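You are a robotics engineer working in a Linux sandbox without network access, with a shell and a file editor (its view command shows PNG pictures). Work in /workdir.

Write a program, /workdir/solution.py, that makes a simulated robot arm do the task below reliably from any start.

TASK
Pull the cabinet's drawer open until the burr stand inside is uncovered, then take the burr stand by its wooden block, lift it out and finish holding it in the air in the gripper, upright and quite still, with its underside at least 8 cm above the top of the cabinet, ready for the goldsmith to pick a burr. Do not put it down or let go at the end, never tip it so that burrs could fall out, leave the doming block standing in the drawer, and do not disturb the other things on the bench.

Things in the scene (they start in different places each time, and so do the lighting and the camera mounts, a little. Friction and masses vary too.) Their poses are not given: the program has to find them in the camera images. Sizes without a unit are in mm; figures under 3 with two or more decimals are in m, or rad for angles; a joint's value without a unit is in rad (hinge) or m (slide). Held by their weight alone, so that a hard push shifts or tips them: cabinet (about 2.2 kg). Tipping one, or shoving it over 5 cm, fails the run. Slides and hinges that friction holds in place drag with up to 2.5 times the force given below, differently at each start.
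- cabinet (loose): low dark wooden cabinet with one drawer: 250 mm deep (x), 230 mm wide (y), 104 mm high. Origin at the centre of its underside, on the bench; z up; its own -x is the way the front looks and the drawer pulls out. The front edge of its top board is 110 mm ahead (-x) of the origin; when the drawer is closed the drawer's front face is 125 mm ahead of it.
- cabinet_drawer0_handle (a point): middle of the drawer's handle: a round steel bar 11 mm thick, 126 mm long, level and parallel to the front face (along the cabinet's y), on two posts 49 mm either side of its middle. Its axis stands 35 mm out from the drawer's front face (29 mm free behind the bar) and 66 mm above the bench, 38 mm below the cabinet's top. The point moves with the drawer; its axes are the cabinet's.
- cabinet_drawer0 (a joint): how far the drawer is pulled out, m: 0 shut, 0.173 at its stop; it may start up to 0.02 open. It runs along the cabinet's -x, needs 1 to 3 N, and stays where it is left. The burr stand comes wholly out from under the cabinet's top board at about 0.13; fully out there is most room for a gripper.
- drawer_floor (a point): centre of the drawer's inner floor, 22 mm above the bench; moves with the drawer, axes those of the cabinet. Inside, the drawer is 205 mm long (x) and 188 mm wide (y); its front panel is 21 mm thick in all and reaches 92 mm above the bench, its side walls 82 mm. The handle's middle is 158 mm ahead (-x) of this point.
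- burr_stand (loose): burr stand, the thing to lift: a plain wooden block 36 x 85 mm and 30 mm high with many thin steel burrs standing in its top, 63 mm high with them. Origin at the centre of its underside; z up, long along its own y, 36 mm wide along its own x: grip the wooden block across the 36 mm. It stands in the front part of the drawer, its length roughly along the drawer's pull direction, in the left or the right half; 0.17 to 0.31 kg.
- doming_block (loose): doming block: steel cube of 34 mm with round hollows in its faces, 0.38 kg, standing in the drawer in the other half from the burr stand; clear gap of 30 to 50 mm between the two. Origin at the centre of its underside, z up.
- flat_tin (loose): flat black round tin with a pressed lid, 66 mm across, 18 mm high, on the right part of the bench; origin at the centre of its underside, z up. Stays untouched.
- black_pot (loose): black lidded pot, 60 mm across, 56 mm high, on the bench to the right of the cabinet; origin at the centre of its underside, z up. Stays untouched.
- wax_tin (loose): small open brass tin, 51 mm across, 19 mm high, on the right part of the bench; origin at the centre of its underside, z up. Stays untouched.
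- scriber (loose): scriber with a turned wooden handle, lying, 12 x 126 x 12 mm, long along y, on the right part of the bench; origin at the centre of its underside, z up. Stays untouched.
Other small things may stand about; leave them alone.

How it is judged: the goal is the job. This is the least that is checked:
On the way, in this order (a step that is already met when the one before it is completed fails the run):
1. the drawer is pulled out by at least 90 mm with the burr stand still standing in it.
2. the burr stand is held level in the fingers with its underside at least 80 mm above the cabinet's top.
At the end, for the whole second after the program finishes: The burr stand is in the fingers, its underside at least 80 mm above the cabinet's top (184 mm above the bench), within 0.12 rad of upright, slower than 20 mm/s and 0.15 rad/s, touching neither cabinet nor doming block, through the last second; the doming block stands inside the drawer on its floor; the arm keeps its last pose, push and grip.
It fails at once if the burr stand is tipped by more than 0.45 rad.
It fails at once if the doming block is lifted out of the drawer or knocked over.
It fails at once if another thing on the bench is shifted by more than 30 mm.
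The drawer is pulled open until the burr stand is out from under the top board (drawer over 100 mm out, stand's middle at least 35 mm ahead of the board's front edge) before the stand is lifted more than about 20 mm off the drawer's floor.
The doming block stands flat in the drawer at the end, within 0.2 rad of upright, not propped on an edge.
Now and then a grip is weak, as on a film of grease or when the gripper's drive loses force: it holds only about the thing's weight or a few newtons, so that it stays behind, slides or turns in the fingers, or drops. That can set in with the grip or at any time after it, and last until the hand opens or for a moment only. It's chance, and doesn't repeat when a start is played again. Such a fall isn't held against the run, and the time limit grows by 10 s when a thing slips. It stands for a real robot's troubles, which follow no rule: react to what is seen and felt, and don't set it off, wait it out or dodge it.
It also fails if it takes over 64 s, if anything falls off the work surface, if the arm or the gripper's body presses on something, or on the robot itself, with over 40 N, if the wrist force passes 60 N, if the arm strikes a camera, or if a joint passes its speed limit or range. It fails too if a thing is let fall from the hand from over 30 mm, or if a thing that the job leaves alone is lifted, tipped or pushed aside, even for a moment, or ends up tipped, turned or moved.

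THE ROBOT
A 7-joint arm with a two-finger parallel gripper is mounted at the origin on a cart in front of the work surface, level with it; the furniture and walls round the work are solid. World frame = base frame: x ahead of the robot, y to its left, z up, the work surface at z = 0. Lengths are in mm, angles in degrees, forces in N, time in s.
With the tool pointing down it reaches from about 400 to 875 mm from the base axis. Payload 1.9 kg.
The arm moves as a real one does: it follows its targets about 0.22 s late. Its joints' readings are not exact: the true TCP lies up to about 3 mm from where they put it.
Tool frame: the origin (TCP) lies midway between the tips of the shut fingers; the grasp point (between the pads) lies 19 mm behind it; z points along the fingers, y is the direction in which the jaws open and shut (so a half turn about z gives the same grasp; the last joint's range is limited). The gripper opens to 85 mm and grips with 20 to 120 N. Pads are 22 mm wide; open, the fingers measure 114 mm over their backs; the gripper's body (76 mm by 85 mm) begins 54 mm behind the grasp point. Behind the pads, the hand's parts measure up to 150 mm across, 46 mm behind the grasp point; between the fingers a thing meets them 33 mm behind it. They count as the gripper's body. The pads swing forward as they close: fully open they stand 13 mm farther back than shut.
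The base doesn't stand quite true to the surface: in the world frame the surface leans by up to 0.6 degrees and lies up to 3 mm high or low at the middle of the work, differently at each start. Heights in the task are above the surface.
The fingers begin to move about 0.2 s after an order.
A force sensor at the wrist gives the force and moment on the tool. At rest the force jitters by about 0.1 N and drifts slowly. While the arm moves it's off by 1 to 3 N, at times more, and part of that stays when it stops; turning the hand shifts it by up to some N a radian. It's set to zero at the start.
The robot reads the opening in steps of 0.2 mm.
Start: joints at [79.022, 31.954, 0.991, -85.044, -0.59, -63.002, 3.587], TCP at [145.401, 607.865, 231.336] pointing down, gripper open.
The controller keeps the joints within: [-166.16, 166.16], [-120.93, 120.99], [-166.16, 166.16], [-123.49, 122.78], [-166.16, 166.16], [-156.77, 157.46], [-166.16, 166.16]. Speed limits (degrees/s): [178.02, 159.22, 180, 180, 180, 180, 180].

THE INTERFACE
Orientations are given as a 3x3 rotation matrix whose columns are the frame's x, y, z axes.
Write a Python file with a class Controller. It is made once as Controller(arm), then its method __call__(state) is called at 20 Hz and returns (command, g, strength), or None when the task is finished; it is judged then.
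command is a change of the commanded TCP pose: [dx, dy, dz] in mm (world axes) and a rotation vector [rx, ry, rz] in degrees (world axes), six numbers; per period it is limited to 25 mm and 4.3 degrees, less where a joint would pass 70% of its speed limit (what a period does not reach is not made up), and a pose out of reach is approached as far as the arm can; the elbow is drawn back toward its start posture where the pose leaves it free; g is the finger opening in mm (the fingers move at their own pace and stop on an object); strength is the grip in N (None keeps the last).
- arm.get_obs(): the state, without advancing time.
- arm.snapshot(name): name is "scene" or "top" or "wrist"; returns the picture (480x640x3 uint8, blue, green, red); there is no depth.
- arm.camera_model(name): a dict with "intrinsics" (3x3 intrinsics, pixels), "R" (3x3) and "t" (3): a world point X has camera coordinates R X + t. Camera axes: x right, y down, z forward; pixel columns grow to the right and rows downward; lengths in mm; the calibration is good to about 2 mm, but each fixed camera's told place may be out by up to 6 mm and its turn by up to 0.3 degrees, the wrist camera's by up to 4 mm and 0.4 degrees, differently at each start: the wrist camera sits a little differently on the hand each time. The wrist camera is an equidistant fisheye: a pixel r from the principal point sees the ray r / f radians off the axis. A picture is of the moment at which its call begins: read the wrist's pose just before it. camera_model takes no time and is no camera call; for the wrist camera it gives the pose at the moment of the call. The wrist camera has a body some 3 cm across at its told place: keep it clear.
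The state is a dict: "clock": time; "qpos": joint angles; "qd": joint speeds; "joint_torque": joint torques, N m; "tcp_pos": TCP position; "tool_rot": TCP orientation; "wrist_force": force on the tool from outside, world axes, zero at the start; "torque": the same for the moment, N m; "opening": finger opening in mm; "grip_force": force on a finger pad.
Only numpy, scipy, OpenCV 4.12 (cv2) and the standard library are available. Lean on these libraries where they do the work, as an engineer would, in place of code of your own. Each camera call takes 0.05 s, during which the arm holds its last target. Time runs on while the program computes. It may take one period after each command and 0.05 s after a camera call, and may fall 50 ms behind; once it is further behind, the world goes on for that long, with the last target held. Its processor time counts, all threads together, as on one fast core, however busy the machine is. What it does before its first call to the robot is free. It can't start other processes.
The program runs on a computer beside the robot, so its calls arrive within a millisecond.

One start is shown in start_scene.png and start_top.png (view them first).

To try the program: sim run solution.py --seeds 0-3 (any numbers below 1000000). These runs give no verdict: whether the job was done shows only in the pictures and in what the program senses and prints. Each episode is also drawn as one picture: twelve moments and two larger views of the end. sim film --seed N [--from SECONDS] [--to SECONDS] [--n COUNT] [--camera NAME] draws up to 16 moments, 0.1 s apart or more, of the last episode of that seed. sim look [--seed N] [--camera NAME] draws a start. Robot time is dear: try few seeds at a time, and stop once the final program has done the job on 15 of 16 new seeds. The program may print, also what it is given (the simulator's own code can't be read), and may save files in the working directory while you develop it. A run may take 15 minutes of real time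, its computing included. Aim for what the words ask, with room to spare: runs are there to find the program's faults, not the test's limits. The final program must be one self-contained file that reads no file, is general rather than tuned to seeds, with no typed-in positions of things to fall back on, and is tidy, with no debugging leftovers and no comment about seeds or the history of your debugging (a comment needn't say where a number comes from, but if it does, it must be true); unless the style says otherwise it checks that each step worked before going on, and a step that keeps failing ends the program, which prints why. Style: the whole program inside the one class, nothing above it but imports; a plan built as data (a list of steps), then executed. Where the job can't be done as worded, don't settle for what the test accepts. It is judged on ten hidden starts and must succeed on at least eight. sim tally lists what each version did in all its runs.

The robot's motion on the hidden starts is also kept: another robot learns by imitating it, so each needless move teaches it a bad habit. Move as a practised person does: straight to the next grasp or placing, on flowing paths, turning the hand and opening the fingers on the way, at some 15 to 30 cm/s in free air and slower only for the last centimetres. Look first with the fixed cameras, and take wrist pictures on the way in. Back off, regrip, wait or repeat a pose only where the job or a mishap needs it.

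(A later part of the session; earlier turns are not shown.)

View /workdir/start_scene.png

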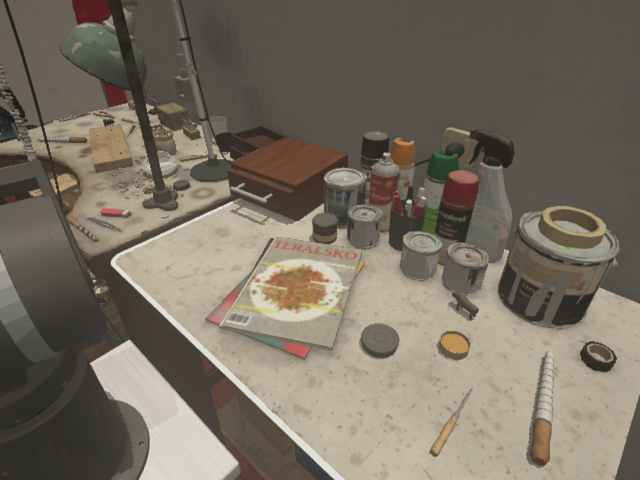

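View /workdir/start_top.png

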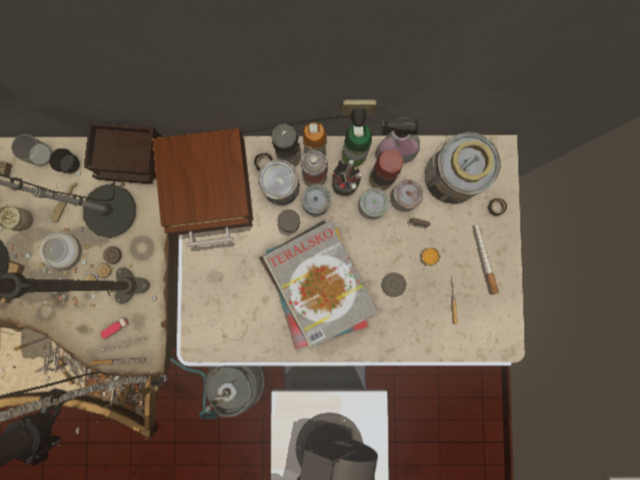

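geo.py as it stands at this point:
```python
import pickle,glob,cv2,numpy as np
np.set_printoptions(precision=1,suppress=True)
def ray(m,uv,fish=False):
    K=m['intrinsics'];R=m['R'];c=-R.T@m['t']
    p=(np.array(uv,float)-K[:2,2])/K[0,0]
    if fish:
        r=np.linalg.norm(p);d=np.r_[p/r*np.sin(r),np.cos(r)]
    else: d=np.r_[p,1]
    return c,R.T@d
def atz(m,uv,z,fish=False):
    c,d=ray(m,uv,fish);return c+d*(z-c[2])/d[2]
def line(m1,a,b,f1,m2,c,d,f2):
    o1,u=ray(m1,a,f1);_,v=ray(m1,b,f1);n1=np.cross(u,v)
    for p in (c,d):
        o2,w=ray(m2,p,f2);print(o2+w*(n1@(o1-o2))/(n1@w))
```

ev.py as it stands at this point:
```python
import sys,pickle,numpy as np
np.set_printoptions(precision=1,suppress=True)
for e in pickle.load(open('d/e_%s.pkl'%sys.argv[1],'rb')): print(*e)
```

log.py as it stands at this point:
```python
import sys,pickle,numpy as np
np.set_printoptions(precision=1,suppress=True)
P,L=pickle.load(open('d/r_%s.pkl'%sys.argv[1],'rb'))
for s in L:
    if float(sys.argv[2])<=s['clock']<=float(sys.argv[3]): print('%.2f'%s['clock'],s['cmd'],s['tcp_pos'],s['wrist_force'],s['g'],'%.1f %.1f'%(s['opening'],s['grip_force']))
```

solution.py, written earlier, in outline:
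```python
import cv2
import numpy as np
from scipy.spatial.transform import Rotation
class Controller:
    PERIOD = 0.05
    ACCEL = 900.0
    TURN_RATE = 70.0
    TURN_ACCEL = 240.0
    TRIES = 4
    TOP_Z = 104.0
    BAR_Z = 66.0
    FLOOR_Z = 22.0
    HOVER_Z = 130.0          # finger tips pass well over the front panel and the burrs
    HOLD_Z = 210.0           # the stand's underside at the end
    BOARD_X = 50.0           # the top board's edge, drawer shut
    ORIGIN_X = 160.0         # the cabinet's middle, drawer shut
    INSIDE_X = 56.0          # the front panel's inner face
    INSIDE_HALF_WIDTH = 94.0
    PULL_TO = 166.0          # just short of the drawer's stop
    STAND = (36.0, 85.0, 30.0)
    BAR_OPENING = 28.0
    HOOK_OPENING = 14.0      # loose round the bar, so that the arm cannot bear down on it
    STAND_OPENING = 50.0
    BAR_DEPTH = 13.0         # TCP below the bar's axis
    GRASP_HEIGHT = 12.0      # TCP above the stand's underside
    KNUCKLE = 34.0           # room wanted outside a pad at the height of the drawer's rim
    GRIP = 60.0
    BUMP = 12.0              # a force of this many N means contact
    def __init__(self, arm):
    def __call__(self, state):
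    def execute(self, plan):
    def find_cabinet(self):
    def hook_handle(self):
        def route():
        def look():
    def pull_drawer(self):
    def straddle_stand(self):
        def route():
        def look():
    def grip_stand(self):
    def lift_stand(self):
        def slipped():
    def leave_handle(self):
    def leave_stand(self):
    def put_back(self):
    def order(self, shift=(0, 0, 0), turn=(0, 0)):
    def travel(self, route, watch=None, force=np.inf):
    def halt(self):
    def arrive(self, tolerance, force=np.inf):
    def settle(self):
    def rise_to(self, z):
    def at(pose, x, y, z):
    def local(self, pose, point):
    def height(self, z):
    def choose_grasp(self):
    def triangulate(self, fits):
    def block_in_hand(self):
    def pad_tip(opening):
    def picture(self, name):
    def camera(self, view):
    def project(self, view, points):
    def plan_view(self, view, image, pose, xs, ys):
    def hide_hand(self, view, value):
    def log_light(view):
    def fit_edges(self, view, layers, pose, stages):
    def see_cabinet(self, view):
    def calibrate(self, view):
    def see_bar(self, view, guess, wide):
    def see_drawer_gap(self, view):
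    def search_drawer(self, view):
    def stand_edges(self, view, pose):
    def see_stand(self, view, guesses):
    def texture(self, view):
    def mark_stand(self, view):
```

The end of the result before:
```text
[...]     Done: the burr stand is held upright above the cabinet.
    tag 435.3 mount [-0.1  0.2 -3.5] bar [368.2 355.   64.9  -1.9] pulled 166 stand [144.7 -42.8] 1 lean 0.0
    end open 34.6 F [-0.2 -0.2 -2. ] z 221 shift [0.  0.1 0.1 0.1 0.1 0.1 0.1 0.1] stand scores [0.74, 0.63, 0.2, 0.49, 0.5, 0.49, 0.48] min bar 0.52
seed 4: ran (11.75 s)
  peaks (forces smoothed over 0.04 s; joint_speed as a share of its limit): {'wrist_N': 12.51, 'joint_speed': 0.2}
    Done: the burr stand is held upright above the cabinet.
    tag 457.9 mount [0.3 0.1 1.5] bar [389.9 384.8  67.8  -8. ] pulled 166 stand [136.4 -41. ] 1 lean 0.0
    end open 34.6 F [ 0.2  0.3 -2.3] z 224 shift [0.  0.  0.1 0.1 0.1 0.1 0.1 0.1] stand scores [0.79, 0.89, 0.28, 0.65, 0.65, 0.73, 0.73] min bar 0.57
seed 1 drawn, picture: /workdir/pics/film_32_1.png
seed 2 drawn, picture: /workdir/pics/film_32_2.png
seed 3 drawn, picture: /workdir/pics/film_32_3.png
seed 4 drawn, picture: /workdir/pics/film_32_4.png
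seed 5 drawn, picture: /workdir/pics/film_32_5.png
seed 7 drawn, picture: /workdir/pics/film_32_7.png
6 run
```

```bash
cd /workdir; cat > t11.py <<'E'
from geo import *
import solution
c=solution.Controller.__new__(solution.Controller);r=[]
for f in sorted(glob.glob('d/r_*.pkl')):
    P,L=pickle.load(open(f,'rb'));p=P[-3];c.mounts=list(p['est']['mounts']);st=p['state'];R=st['tool_rot']
    pose=np.r_[st['tcp_pos']-[0,0,13.4],np.degrees(np.arctan2(R[1,0],R[0,0]))-90]
    im=p['image'].copy()
    k=[i for i,q in enumerate(P) if q['name']=='wrist' and 'stand' in q['est'] and q['state']['opening']<40][0]
    q=P[k];pose0=q['est']['stand']
    l=c.hide_hand(q,cv2.GaussianBlur(c.log_light(q),(0,0),.7))
    E=[((s*18,0,30),(s*18,38,30),(s,0,0),20) for s in (-1,1)]+[((-14,42.5,30),(14,42.5,30),(0,1,0),10)]
    g,sc=c.fit_edges(q,[(l,.5,E)],pose0,[((3,6,8,2),(.5,1,2,1),1.5),((.6,1,3,.6),(.15,.5,.5,.3),.8)])
    print(f,'fit-plan',g-pose0,'tcp above underside %.1f'%(q['state']['tcp_pos'][2]-g[2]),'along %.1f'%c.local(g,q['state']['tcp_pos'])[1],round(float(sc),2),'tilt',np.degrees(np.arccos(-R[2,2])).round(2))
    r.append(np.hstack([im[100:420,200:440],cv2.resize(P[-1]['image'][40:240,130:330],(320,320),interpolation=cv2.INTER_CUBIC)]))
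while len(r)%3:r.append(r[0]*0)
cv2.imwrite('a.png',np.vstack([np.hstack(r[i:i+3]) for i in range(0,len(r),3)]))
E
python3 t11.py; python3 ev.py 435.3; python3 log.py 435.3 3 12
```

View /workdir/a.png

View /workdir/pics/film_32_3.png

```text
d/r_424.5.pkl fit-plan [  7.5   2.6 -10.5   2.5] tcp above underside 116.3 along -42.9 0.19 tilt 0.07
d/r_431.5.pkl fit-plan [-5.9  6.1  6.1 -0.4] tcp above underside 99.1 along -21.4 0.46 tilt 0.09
d/r_435.3.pkl fit-plan [-0.8 10.9 10.7 -1.5] tcp above underside 93.2 along 20.4 0.15 tilt 0.08
d/r_442.6.pkl fit-plan [-5.3  9.6  7.4 -0.2] tcp above underside 95.5 along 28.2 0.51 tilt 0.02
d/r_457.9.pkl fit-plan [-5.9 12.2 10.8 -1.4] tcp above underside 93.1 along 19.0 0.2 tilt 0.08
d/r_459.1.pkl fit-plan [-1.9 -5.3 -2.3  1.5] tcp above underside 106.6 along 38.3 0.23 tilt 0.09
1.85 fit120.00 [ 0.   0.2 -3.5  0. ] 0.59
1.85 fit0.08 [520.5 350.1  66.   -1.6] 0.69
1.85 gap [11.2] 0
2.1 fit120.00 [-0.2  0.2 -3.5  0. ] 0.61
2.1 fit0.08 [520.3 350.1  66.   -1.8] 0.63
2.1 gap [12.2] 0
2.35 fit0.08 [520.2 350.3  66.6  -2. ] 0.64
2.35 gap [12.2] 0
2.6 fit0.08 [520.7 350.2  66.5  -2.2] 0.65
2.6 gap [12.8] 0
2.85 fit0.08 [521.4 350.1  65.8  -1.9] 0.57
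2.85 gap [12.8] 0
5.0 fit0.08 [374.6 355.6  64.9  -1.4] 0.52
4.9 search [512.6 306.   20.9  -1.9] 0
5.9 fit0.25 [510.7 308.1  20.9  -1.9] 0.78
5.9 fit0.25 [510.8 308.   20.9  -0.8] 0.74
6.15 search [505.4 328.3  20.9  52.1] 0
6.15 fit0.25 [510.8 308.   20.9  -2.1] 0.68
6.15 fit0.25 [510.9 307.9  20.9  -1.6] 0.63
6.15 fit0.25 [497.7 321.6  20.9  40.1] 0.22
6.15 fit0.25 [497.3 322.4  20.9  37.5] 0.2
6.4 search [508.8 310.2  20.9 -13.9] 0
6.4 fit0.25 [510.9 306.6  20.9  -1.6] 0.48
6.4 fit0.25 [510.8 307.6  20.9  -1.2] 0.49
6.4 fit0.25 [512.2 307.3  20.9  -1.9] 0.33
6.4 fit0.25 [510.7 307.3  20.9  -1.4] 0.5
6.65 search [510.8 312.1  20.9  -1.9] 0
6.65 fit0.25 [510.7 307.3  20.9  -1.4] 0.47
6.65 fit0.25 [511.4 307.3  20.9  -1.4] 0.49
6.65 fit0.25 [510.7 308.1  20.9  -1.9] 0.45
6.65 fit0.25 [511.4 307.6  20.9  -1.4] 0.48
8.05 shift [0.] 40
8.3 shift [0.1] 40
8.55 shift [0.1] 40
8.8 shift [0.1] 40
9.05 shift [0.1] 40
9.3 shift [0.1] 40
9.55 shift [0.1] 40
10.25 shift [0.1] 40
3.00 [520.8 349.9  85.7] [518.9 352.3 113.4] [-0.4 -0.3 -0.7] 28.0 28.1 0.0
3.05 [520.8 349.9  81.2] [520.4 352.7 108.5] [-0.3 -0.5 -0.2] 28.0 28.1 0.0
3.10 [520.9 349.9  76.7] [521.9 353.2 104. ] [-1.  -0.5 -0.5] 28.0 28.1 0.0
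3.15 [521.  349.9  72.2] [523.4 353.7  99.6] [0.2 0.5 0.3] 28.0 28.1 0.0
3.20 [521.1 349.8  67.7] [523.7 353.5  94.8] [ 0.2 -0.1 -0.1] 28.0 28.1 0.0
3.25 [521.2 349.8  63.2] [523.3 352.8  89.7] [ 0.  -0.6 -0.6] 28.0 28.1 0.0
3.30 [521.3 349.8  58.7] [522.8 352.1  84.7] [ 0.  -0.4 -0.4] 28.0 28.1 0.0
3.35 [521.3 349.8  54.8] [522.4 351.7  79.7] [-0.4 -0.4 -0.6] 28.0 28.1 0.0
3.40 [521.4 349.8  52.2] [522.2 351.4  75. ] [-0.6 -0.5 -0.4] 28.0 28.1 0.0
3.45 [521.4 349.8  51.9] [522.1 351.1  70.3] [-0.6 -0.1 -0.3] 28.0 28.1 0.0
3.50 [521.4 349.8  51.9] [521.9 350.9  65.7] [-0.2 -0.5 -0.3] 14.0 28.1 0.0
3.55 [521.4 349.8  51.9] [521.7 350.6  61.6] [-0.6  0.5 -0.2] 14.0 28.1 0.0
3.60 [521.4 349.8  51.9] [521.5 350.3  58.3] [-0.5  0.  -0.4] 14.0 28.1 0.0
3.65 [521.4 349.8  51.9] [521.4 350.2  56. ] [-0.2 -0.5 -0.5] 14.0 28.1 0.0
3.70 [519.1 349.8  51.9] [521.4 350.1  54.7] [-0.4 -0.3 -0.7] 14.0 28.1 0.0
3.75 [514.6 350.   51.9] [521.5 350.1  54. ] [-0.4  0.2 -0.5] 14.0 22.1 0.0
3.80 [507.9 350.2  51.9] [521.5 350.2  53.8] [-0.1  0.1 -0.3] 14.0 15.2 0.0
3.85 [499.9 350.5  51.9] [521.1 350.   53.3] [-0.3  0.1 -0.1] 14.0 14.0 0.0
3.90 [491.9 350.8  51.9] [520.1 349.1  52.2] [4.1 1.8 3.1] 14.0 14.0 1.5
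3.95 [483.9 351.   51.9] [517.9 348.1  50.6] [3.6 0.9 2. ] 14.0 14.0 1.3
4.00 [475.9 351.3  51.9] [513.3 347.6  49.3] [ 3.8 -0.6  2.3] 14.0 14.0 1.4
4.05 [467.9 351.6  51.9] [506.8 348.   48.8] [ 2.7 -3.1  1. ] 14.0 14.0 1.3
4.10 [459.9 351.9  51.9] [499.5 348.8  49. ] [ 1.6 -1.2 -1.3] 14.0 14.0 0.9
4.15 [451.9 352.1  51.9] [492.4 349.7  49.8] [ 3.  -1.6 -2.5] 14.0 14.0 1.3
4.20 [443.9 352.4  51.9] [485.  350.6  50.5] [ 3.  -0.7 -1.7] 14.0 14.0 1.0
4.25 [435.9 352.7  51.9] [477.4 351.2  50.9] [ 2.4 -1.3 -1.7] 14.0 14.0 1.1
4.30 [427.9 352.9  51.9] [469.6 351.7  51.1] [ 2.5 -1.1 -1.5] 14.0 14.0 1.1
4.35 [419.9 353.2  51.9] [461.8 352.1  51.1] [ 1.8 -1.7 -2.1] 14.0 14.0 1.0
4.40 [411.9 353.5  51.9] [453.8 352.4  51.1] [ 2.2 -1.  -1.5] 14.0 14.0 1.0
4.45 [403.9 353.8  51.9] [445.8 352.7  51.1] [ 1.5 -0.8 -1.2] 14.0 14.0 1.0
4.50 [395.9 354.   51.9] [437.8 353.   51.1] [ 1.7 -0.5 -1.9] 14.0 14.0 1.0
4.55 [388.1 354.3  51.9] [429.9 353.4  51.1] [ 2.   0.1 -1.7] 14.0 14.0 1.0
4.60 [381.4 354.5  51.9] [421.9 353.7  51.2] [ 2.1 -0.2 -1.5] 14.0 14.0 1.0
4.65 [375.9 354.7  51.9] [413.9 354.   51.2] [ 1.9 -0.1 -1.8] 14.0 14.0 1.0
4.70 [371.8 354.8  51.9] [405.9 354.3  51.2] [ 2.  -0.1 -1.1] 14.0 14.0 1.0
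4.75 [368.9 354.9  51.9] [398.1 354.6  51.3] [ 1.7 -0.2 -2. ] 14.0 14.0 0.9
4.80 [368.2 355.   51.9] [390.9 354.9  51.5] [ 1.1  0.2 -2.5] 14.0 14.0 0.8
4.85 [368.2 355.   51.9] [384.7 355.1  51.9] [ 0.8  0.6 -2.2] 14.0 14.0 0.7
4.90 [368.2 355.   51.9] [379.6 355.3  52.3] [ 0.2  0.3 -1.7] 28.0 14.0 0.6
5.00 [368.2 355.   51.9] [372.9 355.5  52.8] [ 0.4 -0.3 -1.7] 28.0 14.0 0.6
5.10 [368.4 355.   54.1] [370.2 355.6  52.8] [ 1.4  0.2 -0.9] 28.0 14.0 0.6
5.15 [368.9 354.9  58.6] [369.7 355.6  52.7] [ 1.5  0.9 -0.1] 28.0 14.0 0.7
5.20 [369.6 354.9  65.3] [369.1 355.4  52.7] [-0.2 -0.3 -0.7] 28.0 19.8 0.0
5.25 [370.5 354.9  74.3] [369.  355.3  53. ] [-0.1 -0.3 -0.7] 28.0 27.0 0.0
5.30 [371.7 354.9  85.2] [369.4 355.5  54.2] [ 0.7  0.6 -1.1] 28.0 27.9 0.0
5.35 [372.8 354.8  95.9] [368.5 354.4  56.7] [ 0.4  0.1 -1. ] 28.0 28.1 0.0
5.40 [375.4 354.2 104.9] [367.  352.6  60.7] [ 0.1  0.2 -0.7] 28.0 28.1 0.0
5.45 [379.4 353.  112.4] [365.7 350.8  66.5] [-0.1 -0.7 -0.7] 28.0 28.1 0.0
5.50 [384.9 351.2 118.2] [365.9 350.7  74.3] [-0.5 -0.7 -1.2] 28.0 28.1 0.0
5.55 [391.7 348.9 122.3] [366.9 351.6  83.1] [ 0.5 -0.6 -1. ] 28.0 28.1 0.0
5.60 [399.8 346.1 124.6] [368.1 352.9  91.9] [-0.4  0.1 -0.2] 28.0 28.1 0.0
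5.65 [409.2 342.8 125.1] [370.1 353.9 100.1] [-0.7  0.7  0.5] 28.0 28.1 0.0
5.70 [418.6 339.5 125.4] [373.8 353.6 107.3] [-1.1  1.1  0.8] 50.0 28.1 0.0
5.75 [428.  336.1 125.8] [379.1 352.4 113.1] [-0.6  0.6  0.6] 50.0 28.1 0.0
5.80 [437.4 332.8 126.1] [386.4 350.  117.6] [-1.1  0.  -0.2] 50.0 28.1 0.0
5.85 [446.8 329.4 126.5] [395.7 347.  121.4] [-1.  -0.  -0.5] 50.0 28.1 0.0
5.90 [456.3 326.3 126.8] [405.9 343.6 124.9] [-1.3  0.7 -0.1] 50.0 28.1 0.0
6.00 [465.8 323.1 127.2] [424.9 335.6 128.6] [-0.6 -0.4 -0.3] 50.0 41.3 0.0
6.05 [475.3 319.9 127.5] [432.7 332.6 129.1] [-0.5 -0.7  0.6] 50.0 48.6 0.0
6.10 [484.4 316.9 127.9] [439.8 330.5 129.1] [-0.2 -0.5 -0.2] 50.0 50.0 0.0
6.15 [492.4 314.2 128.2] [447.4 328.6 129. ] [-0.7 -0.3 -0.3] 50.0 50.0 0.0
6.25 [499.2 311.9 128.5] [463.6 323.6 128.9] [-0.2  0.3  0.2] 50.0 50.0 0.0
6.30 [504.8 310.  126.9] [471.  321.  128.9] [-0.1 -0.1 -0.1] 50.0 50.0 0.0
6.35 [508.9 308.6 123.7] [477.7 318.7 129. ] [-0.5  0.7 -0.9] 50.0 50.0 0.0
6.40 [511.6 307.7 118.8] [484.3 316.7 129.1] [ 0.2  0.5 -0.8] 50.0 50.0 0.0
6.50 [512.7 307.2 112.5] [496.6 313.1 128.1] [ 0.  -0.1  0.1] 50.0 50.0 0.0
6.55 [512.4 307.3 105. ] [501.2 311.5 126.7] [-0.2 -0.  -0.1] 50.0 50.0 0.0
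6.60 [512.1 307.3  97.5] [504.6 310.1 124.7] [0.5 0.  1. ] 50.0 50.0 0.0
6.65 [511.9 307.3  90. ] [506.4 308.6 121.6] [-0.   0.3  0.2] 50.0 50.0 0.0
6.75 [511.8 307.3  82.5] [510.1 308.1 112.4] [0.6 0.4 0. ] 50.0 50.0 0.0
6.80 [511.7 307.3  76.1] [511.6 308.6 107.7] [-0.2 -0.3 -0.7] 50.0 50.0 0.0
6.85 [511.6 307.3  70.9] [513.3 309.4 103.2] [-0.6 -0.2 -0.6] 50.0 50.0 0.0
6.90 [511.5 307.3  67. ] [515.2 310.6  98.6] [ 0.6  0.4 -0.2] 50.0 50.0 0.0
6.95 [511.5 307.3  63.8] [515.9 310.9  93. ] [ 0.1  0.3 -0.4] 50.0 50.0 0.0
7.00 [511.5 307.3  60.5] [515.1 310.4  86.7] [ 0.3 -0.2 -0.1] 50.0 50.0 0.0
7.05 [511.5 307.3  57.3] [514.  309.6  80.6] [ 0.2 -0.2 -0.4] 50.0 50.0 0.0
7.10 [511.5 307.3  54. ] [513.2 308.9  75.2] [ 0.2 -0.1 -0.7] 50.0 50.0 0.0
7.15 [511.5 307.3  50.8] [512.7 308.6  70.6] [ 0.5 -0.  -1.3] 50.0 50.0 0.0
7.20 [511.5 307.3  47.5] [512.5 308.3  66.6] [-0.  -0.2 -0.4] 50.0 50.0 0.0
7.25 [511.5 307.3  44.3] [512.4 308.2  63. ] [ 0.1 -0.2 -0.4] 50.0 50.0 0.0
7.30 [511.4 307.3  41. ] [512.3 308.1  59.6] [-0.3 -0.3 -0.6] 50.0 50.0 0.0
7.35 [511.4 307.3  37.8] [512.3 308.   56.3] [-0.5 -0.1 -0.2] 50.0 50.0 0.0
7.40 [511.4 307.3  34.5] [512.2 307.9  53. ] [-0.4 -0.1 -0.6] 50.0 50.0 0.0
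7.45 [511.4 307.3  32.9] [512.1 307.8  49.6] [-0.5  0.  -0.2] 50.0 50.0 0.0
7.50 [511.4 307.3  32.9] [512.1 307.8  46.3] [ 0.4 -0.3 -0.3] 50.0 50.0 0.0
7.55 [511.4 307.3  32.9] [512.  307.7  43. ] [ 0.2 -0.3 -0.8] 50.0 50.0 0.0
7.60 [511.4 307.3  32.9] [511.8 307.6  40. ] [-0.2 -0.4 -0.2] 50.0 50.0 0.0
7.65 [511.4 307.3  32.9] [511.5 307.4  37.6] [-0.2 -0.4 -0.4] 0.0 50.0 0.0
7.70 [511.4 307.3  32.9] [511.4 307.4  35.9] [-0.1 -0.3 -0.4] 0.0 50.0 0.0
7.75 [511.4 307.3  32.9] [511.4 307.4  35. ] [-0.2 -0.1 -0.4] 0.0 50.0 0.0
7.80 [511.4 307.3  32.9] [511.5 307.5  34.6] [-0.2 -0.4 -0.4] 0.0 50.0 0.0
7.85 [511.4 307.3  32.9] [511.6 307.5  34.5] [-0.1 -0.2 -0.3] 0.0 50.0 0.0
7.90 [511.4 307.3  32.9] [511.7 307.6  34.5] [-0.2 -0.1 -0.2] 0.0 44.2 0.0
7.95 [511.4 307.3  32.9] [511.8 307.7  34.4] [-0.6 -0.3  1.1] 0.0 36.8 1.1
8.00 [511.4 307.3  32.9] [512.  307.8  34.6] [ 0.2 -0.4 14.9] 0.0 34.6 63.4
8.05 [511.4 307.3  35.1] [512.  307.8  34.6] [-1.2  0.  16.6] 0.0 34.6 63.5
8.15 [511.4 307.3  39.6] [512.  307.7  34.6] [-1.2  0.5 15.2] 0.0 34.6 63.5
8.20 [511.4 307.3  44.6] [512.  307.7  34.6] [-1.4  0.5 16.1] 0.0 34.6 63.5
8.25 [511.4 307.3  49.6] [512.  307.7  34.6] [-1.3  0.7 15.6] 0.0 34.6 63.5
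8.30 [511.4 307.3  54.6] [512.  307.7  34.6] [-0.9  0.5 12.8] 0.0 34.6 63.2
8.40 [511.4 307.3  61.9] [510.2 306.7  37. ] [-0.5 -1.1 -2.3] 0.0 34.6 61.4
8.45 [511.4 307.3  70.9] [509.4 306.2  39.8] [-0.2 -0.3 -2.4] 0.0 34.6 61.4
8.50 [511.4 307.3  79.9] [508.8 305.9  43.4] [-0.  -0.1 -2.4] 0.0 34.6 61.4
8.55 [511.4 307.3  88.9] [507.9 305.5  48. ] [ 0.3 -0.1 -2.8] 0.0 34.6 61.4
8.65 [511.4 307.3  97.9] [506.8 304.8  60.6] [-0.3  0.  -1.6] 0.0 34.6 61.4
8.70 [511.4 307.3 106.9] [508.3 305.6  67.9] [-0.   0.1 -1.9] 0.0 34.6 61.4
8.75 [511.4 307.3 115.9] [509.4 306.4  75. ] [-0.2  0.3 -2.5] 0.0 34.6 61.4
8.80 [511.4 307.3 124.9] [510.  306.8  82.2] [-0.5 -0.  -2.2] 0.0 34.6 61.4
8.90 [511.4 307.3 133.9] [510.8 307.4  97.6] [-0.  -0.6 -2.1] 0.0 34.6 61.4
8.95 [511.4 307.3 142.9] [511.3 307.7 104.8] [ 0.5 -0.  -1.7] 0.0 34.6 61.4
9.00 [511.4 307.3 151.9] [511.4 307.8 111.6] [ 0.6 -0.6 -2.2] 0.0 34.6 61.4
9.05 [511.4 307.3 160.9] [511.3 307.7 118.5] [-0.   0.6 -2.9] 0.0 34.6 61.4
9.15 [511.4 307.3 169.9] [511.4 307.6 133.5] [ 0.2 -0.4 -1.8] 0.0 34.6 61.4
9.20 [511.4 307.3 178.9] [511.7 307.8 140.7] [-0.1 -0.1 -1.7] 0.0 34.6 61.4
9.25 [511.4 307.3 187.9] [511.7 307.7 147.5] [-0.3 -0.  -1.7] 0.0 34.6 61.4
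9.30 [511.4 307.3 196.5] [511.5 307.6 154.4] [-0.5 -0.4 -1.7] 0.0 34.6 61.4
9.40 [511.4 307.3 203.9] [511.6 307.4 169.6] [-0.4 -0.4 -1.4] 0.0 34.6 61.4
9.45 [511.4 307.3 210.1] [511.9 307.5 176.7] [-0.6 -0.5 -1.3] 0.0 34.6 61.4
9.50 [511.4 307.3 215. ] [511.8 307.4 183.4] [ 0.4 -0.9 -1. ] 0.0 34.6 61.4
9.55 [511.4 307.3 218.7] [511.7 307.2 190. ] [-0.2 -0.6 -1.5] 0.0 34.6 61.4
9.65 [511.4 307.3 220.9] [511.9 307.3 202.6] [-0.3 -0.6 -1.6] 0.0 34.6 61.4
9.70 [511.4 307.3 220.9] [511.8 307.9 207.6] [-0.3 -0.5 -1.4] 0.0 34.6 61.4
9.75 [511.4 307.3 220.9] [511.5 308.4 211.7] [ 0.3 -0.1 -1.3] 0.0 34.6 61.4
9.80 [511.4 307.3 220.9] [511.3 308.5 214.9] [-0.4  0.1 -1.5] 0.0 34.6 61.4
9.85 [511.4 307.3 220.9] [511.4 308.4 217.3] [-0.1 -0.3 -1.6] 0.0 34.6 61.4
9.90 [511.4 307.3 220.9] [511.5 308.1 218.9] [-0.1 -0.4 -1.4] 0.0 34.6 61.4
9.95 [511.4 307.3 220.9] [511.5 307.9 219.9] [-0.1 -0.3 -1.5] 0.0 34.6 61.4
10.00 [511.4 307.3 220.9] [511.5 307.7 220.4] [-0.2 -0.2 -1.9] 0.0 34.6 61.4
10.05 [511.4 307.3 220.9] [511.5 307.6 220.7] [-0.2  0.  -2. ] 0.0 34.6 61.4
10.10 [511.4 307.3 220.9] [511.5 307.6 220.9] [ 0.1  0.1 -1.9] 0.0 34.6 61.4
10.15 [511.4 307.3 220.9] [511.5 307.5 221. ] [-0.1 -0.1 -2. ] 0.0 34.6 61.4
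10.20 [511.4 307.3 220.9] [511.5 307.5 221.2] [-0.2 -0.2 -1.8] 0.0 34.6 61.4
10.25 [511.4 307.3 220.9] [511.5 307.5 221.3] [-0.2 -0.2 -2. ] 0.0 34.6 61.4
```

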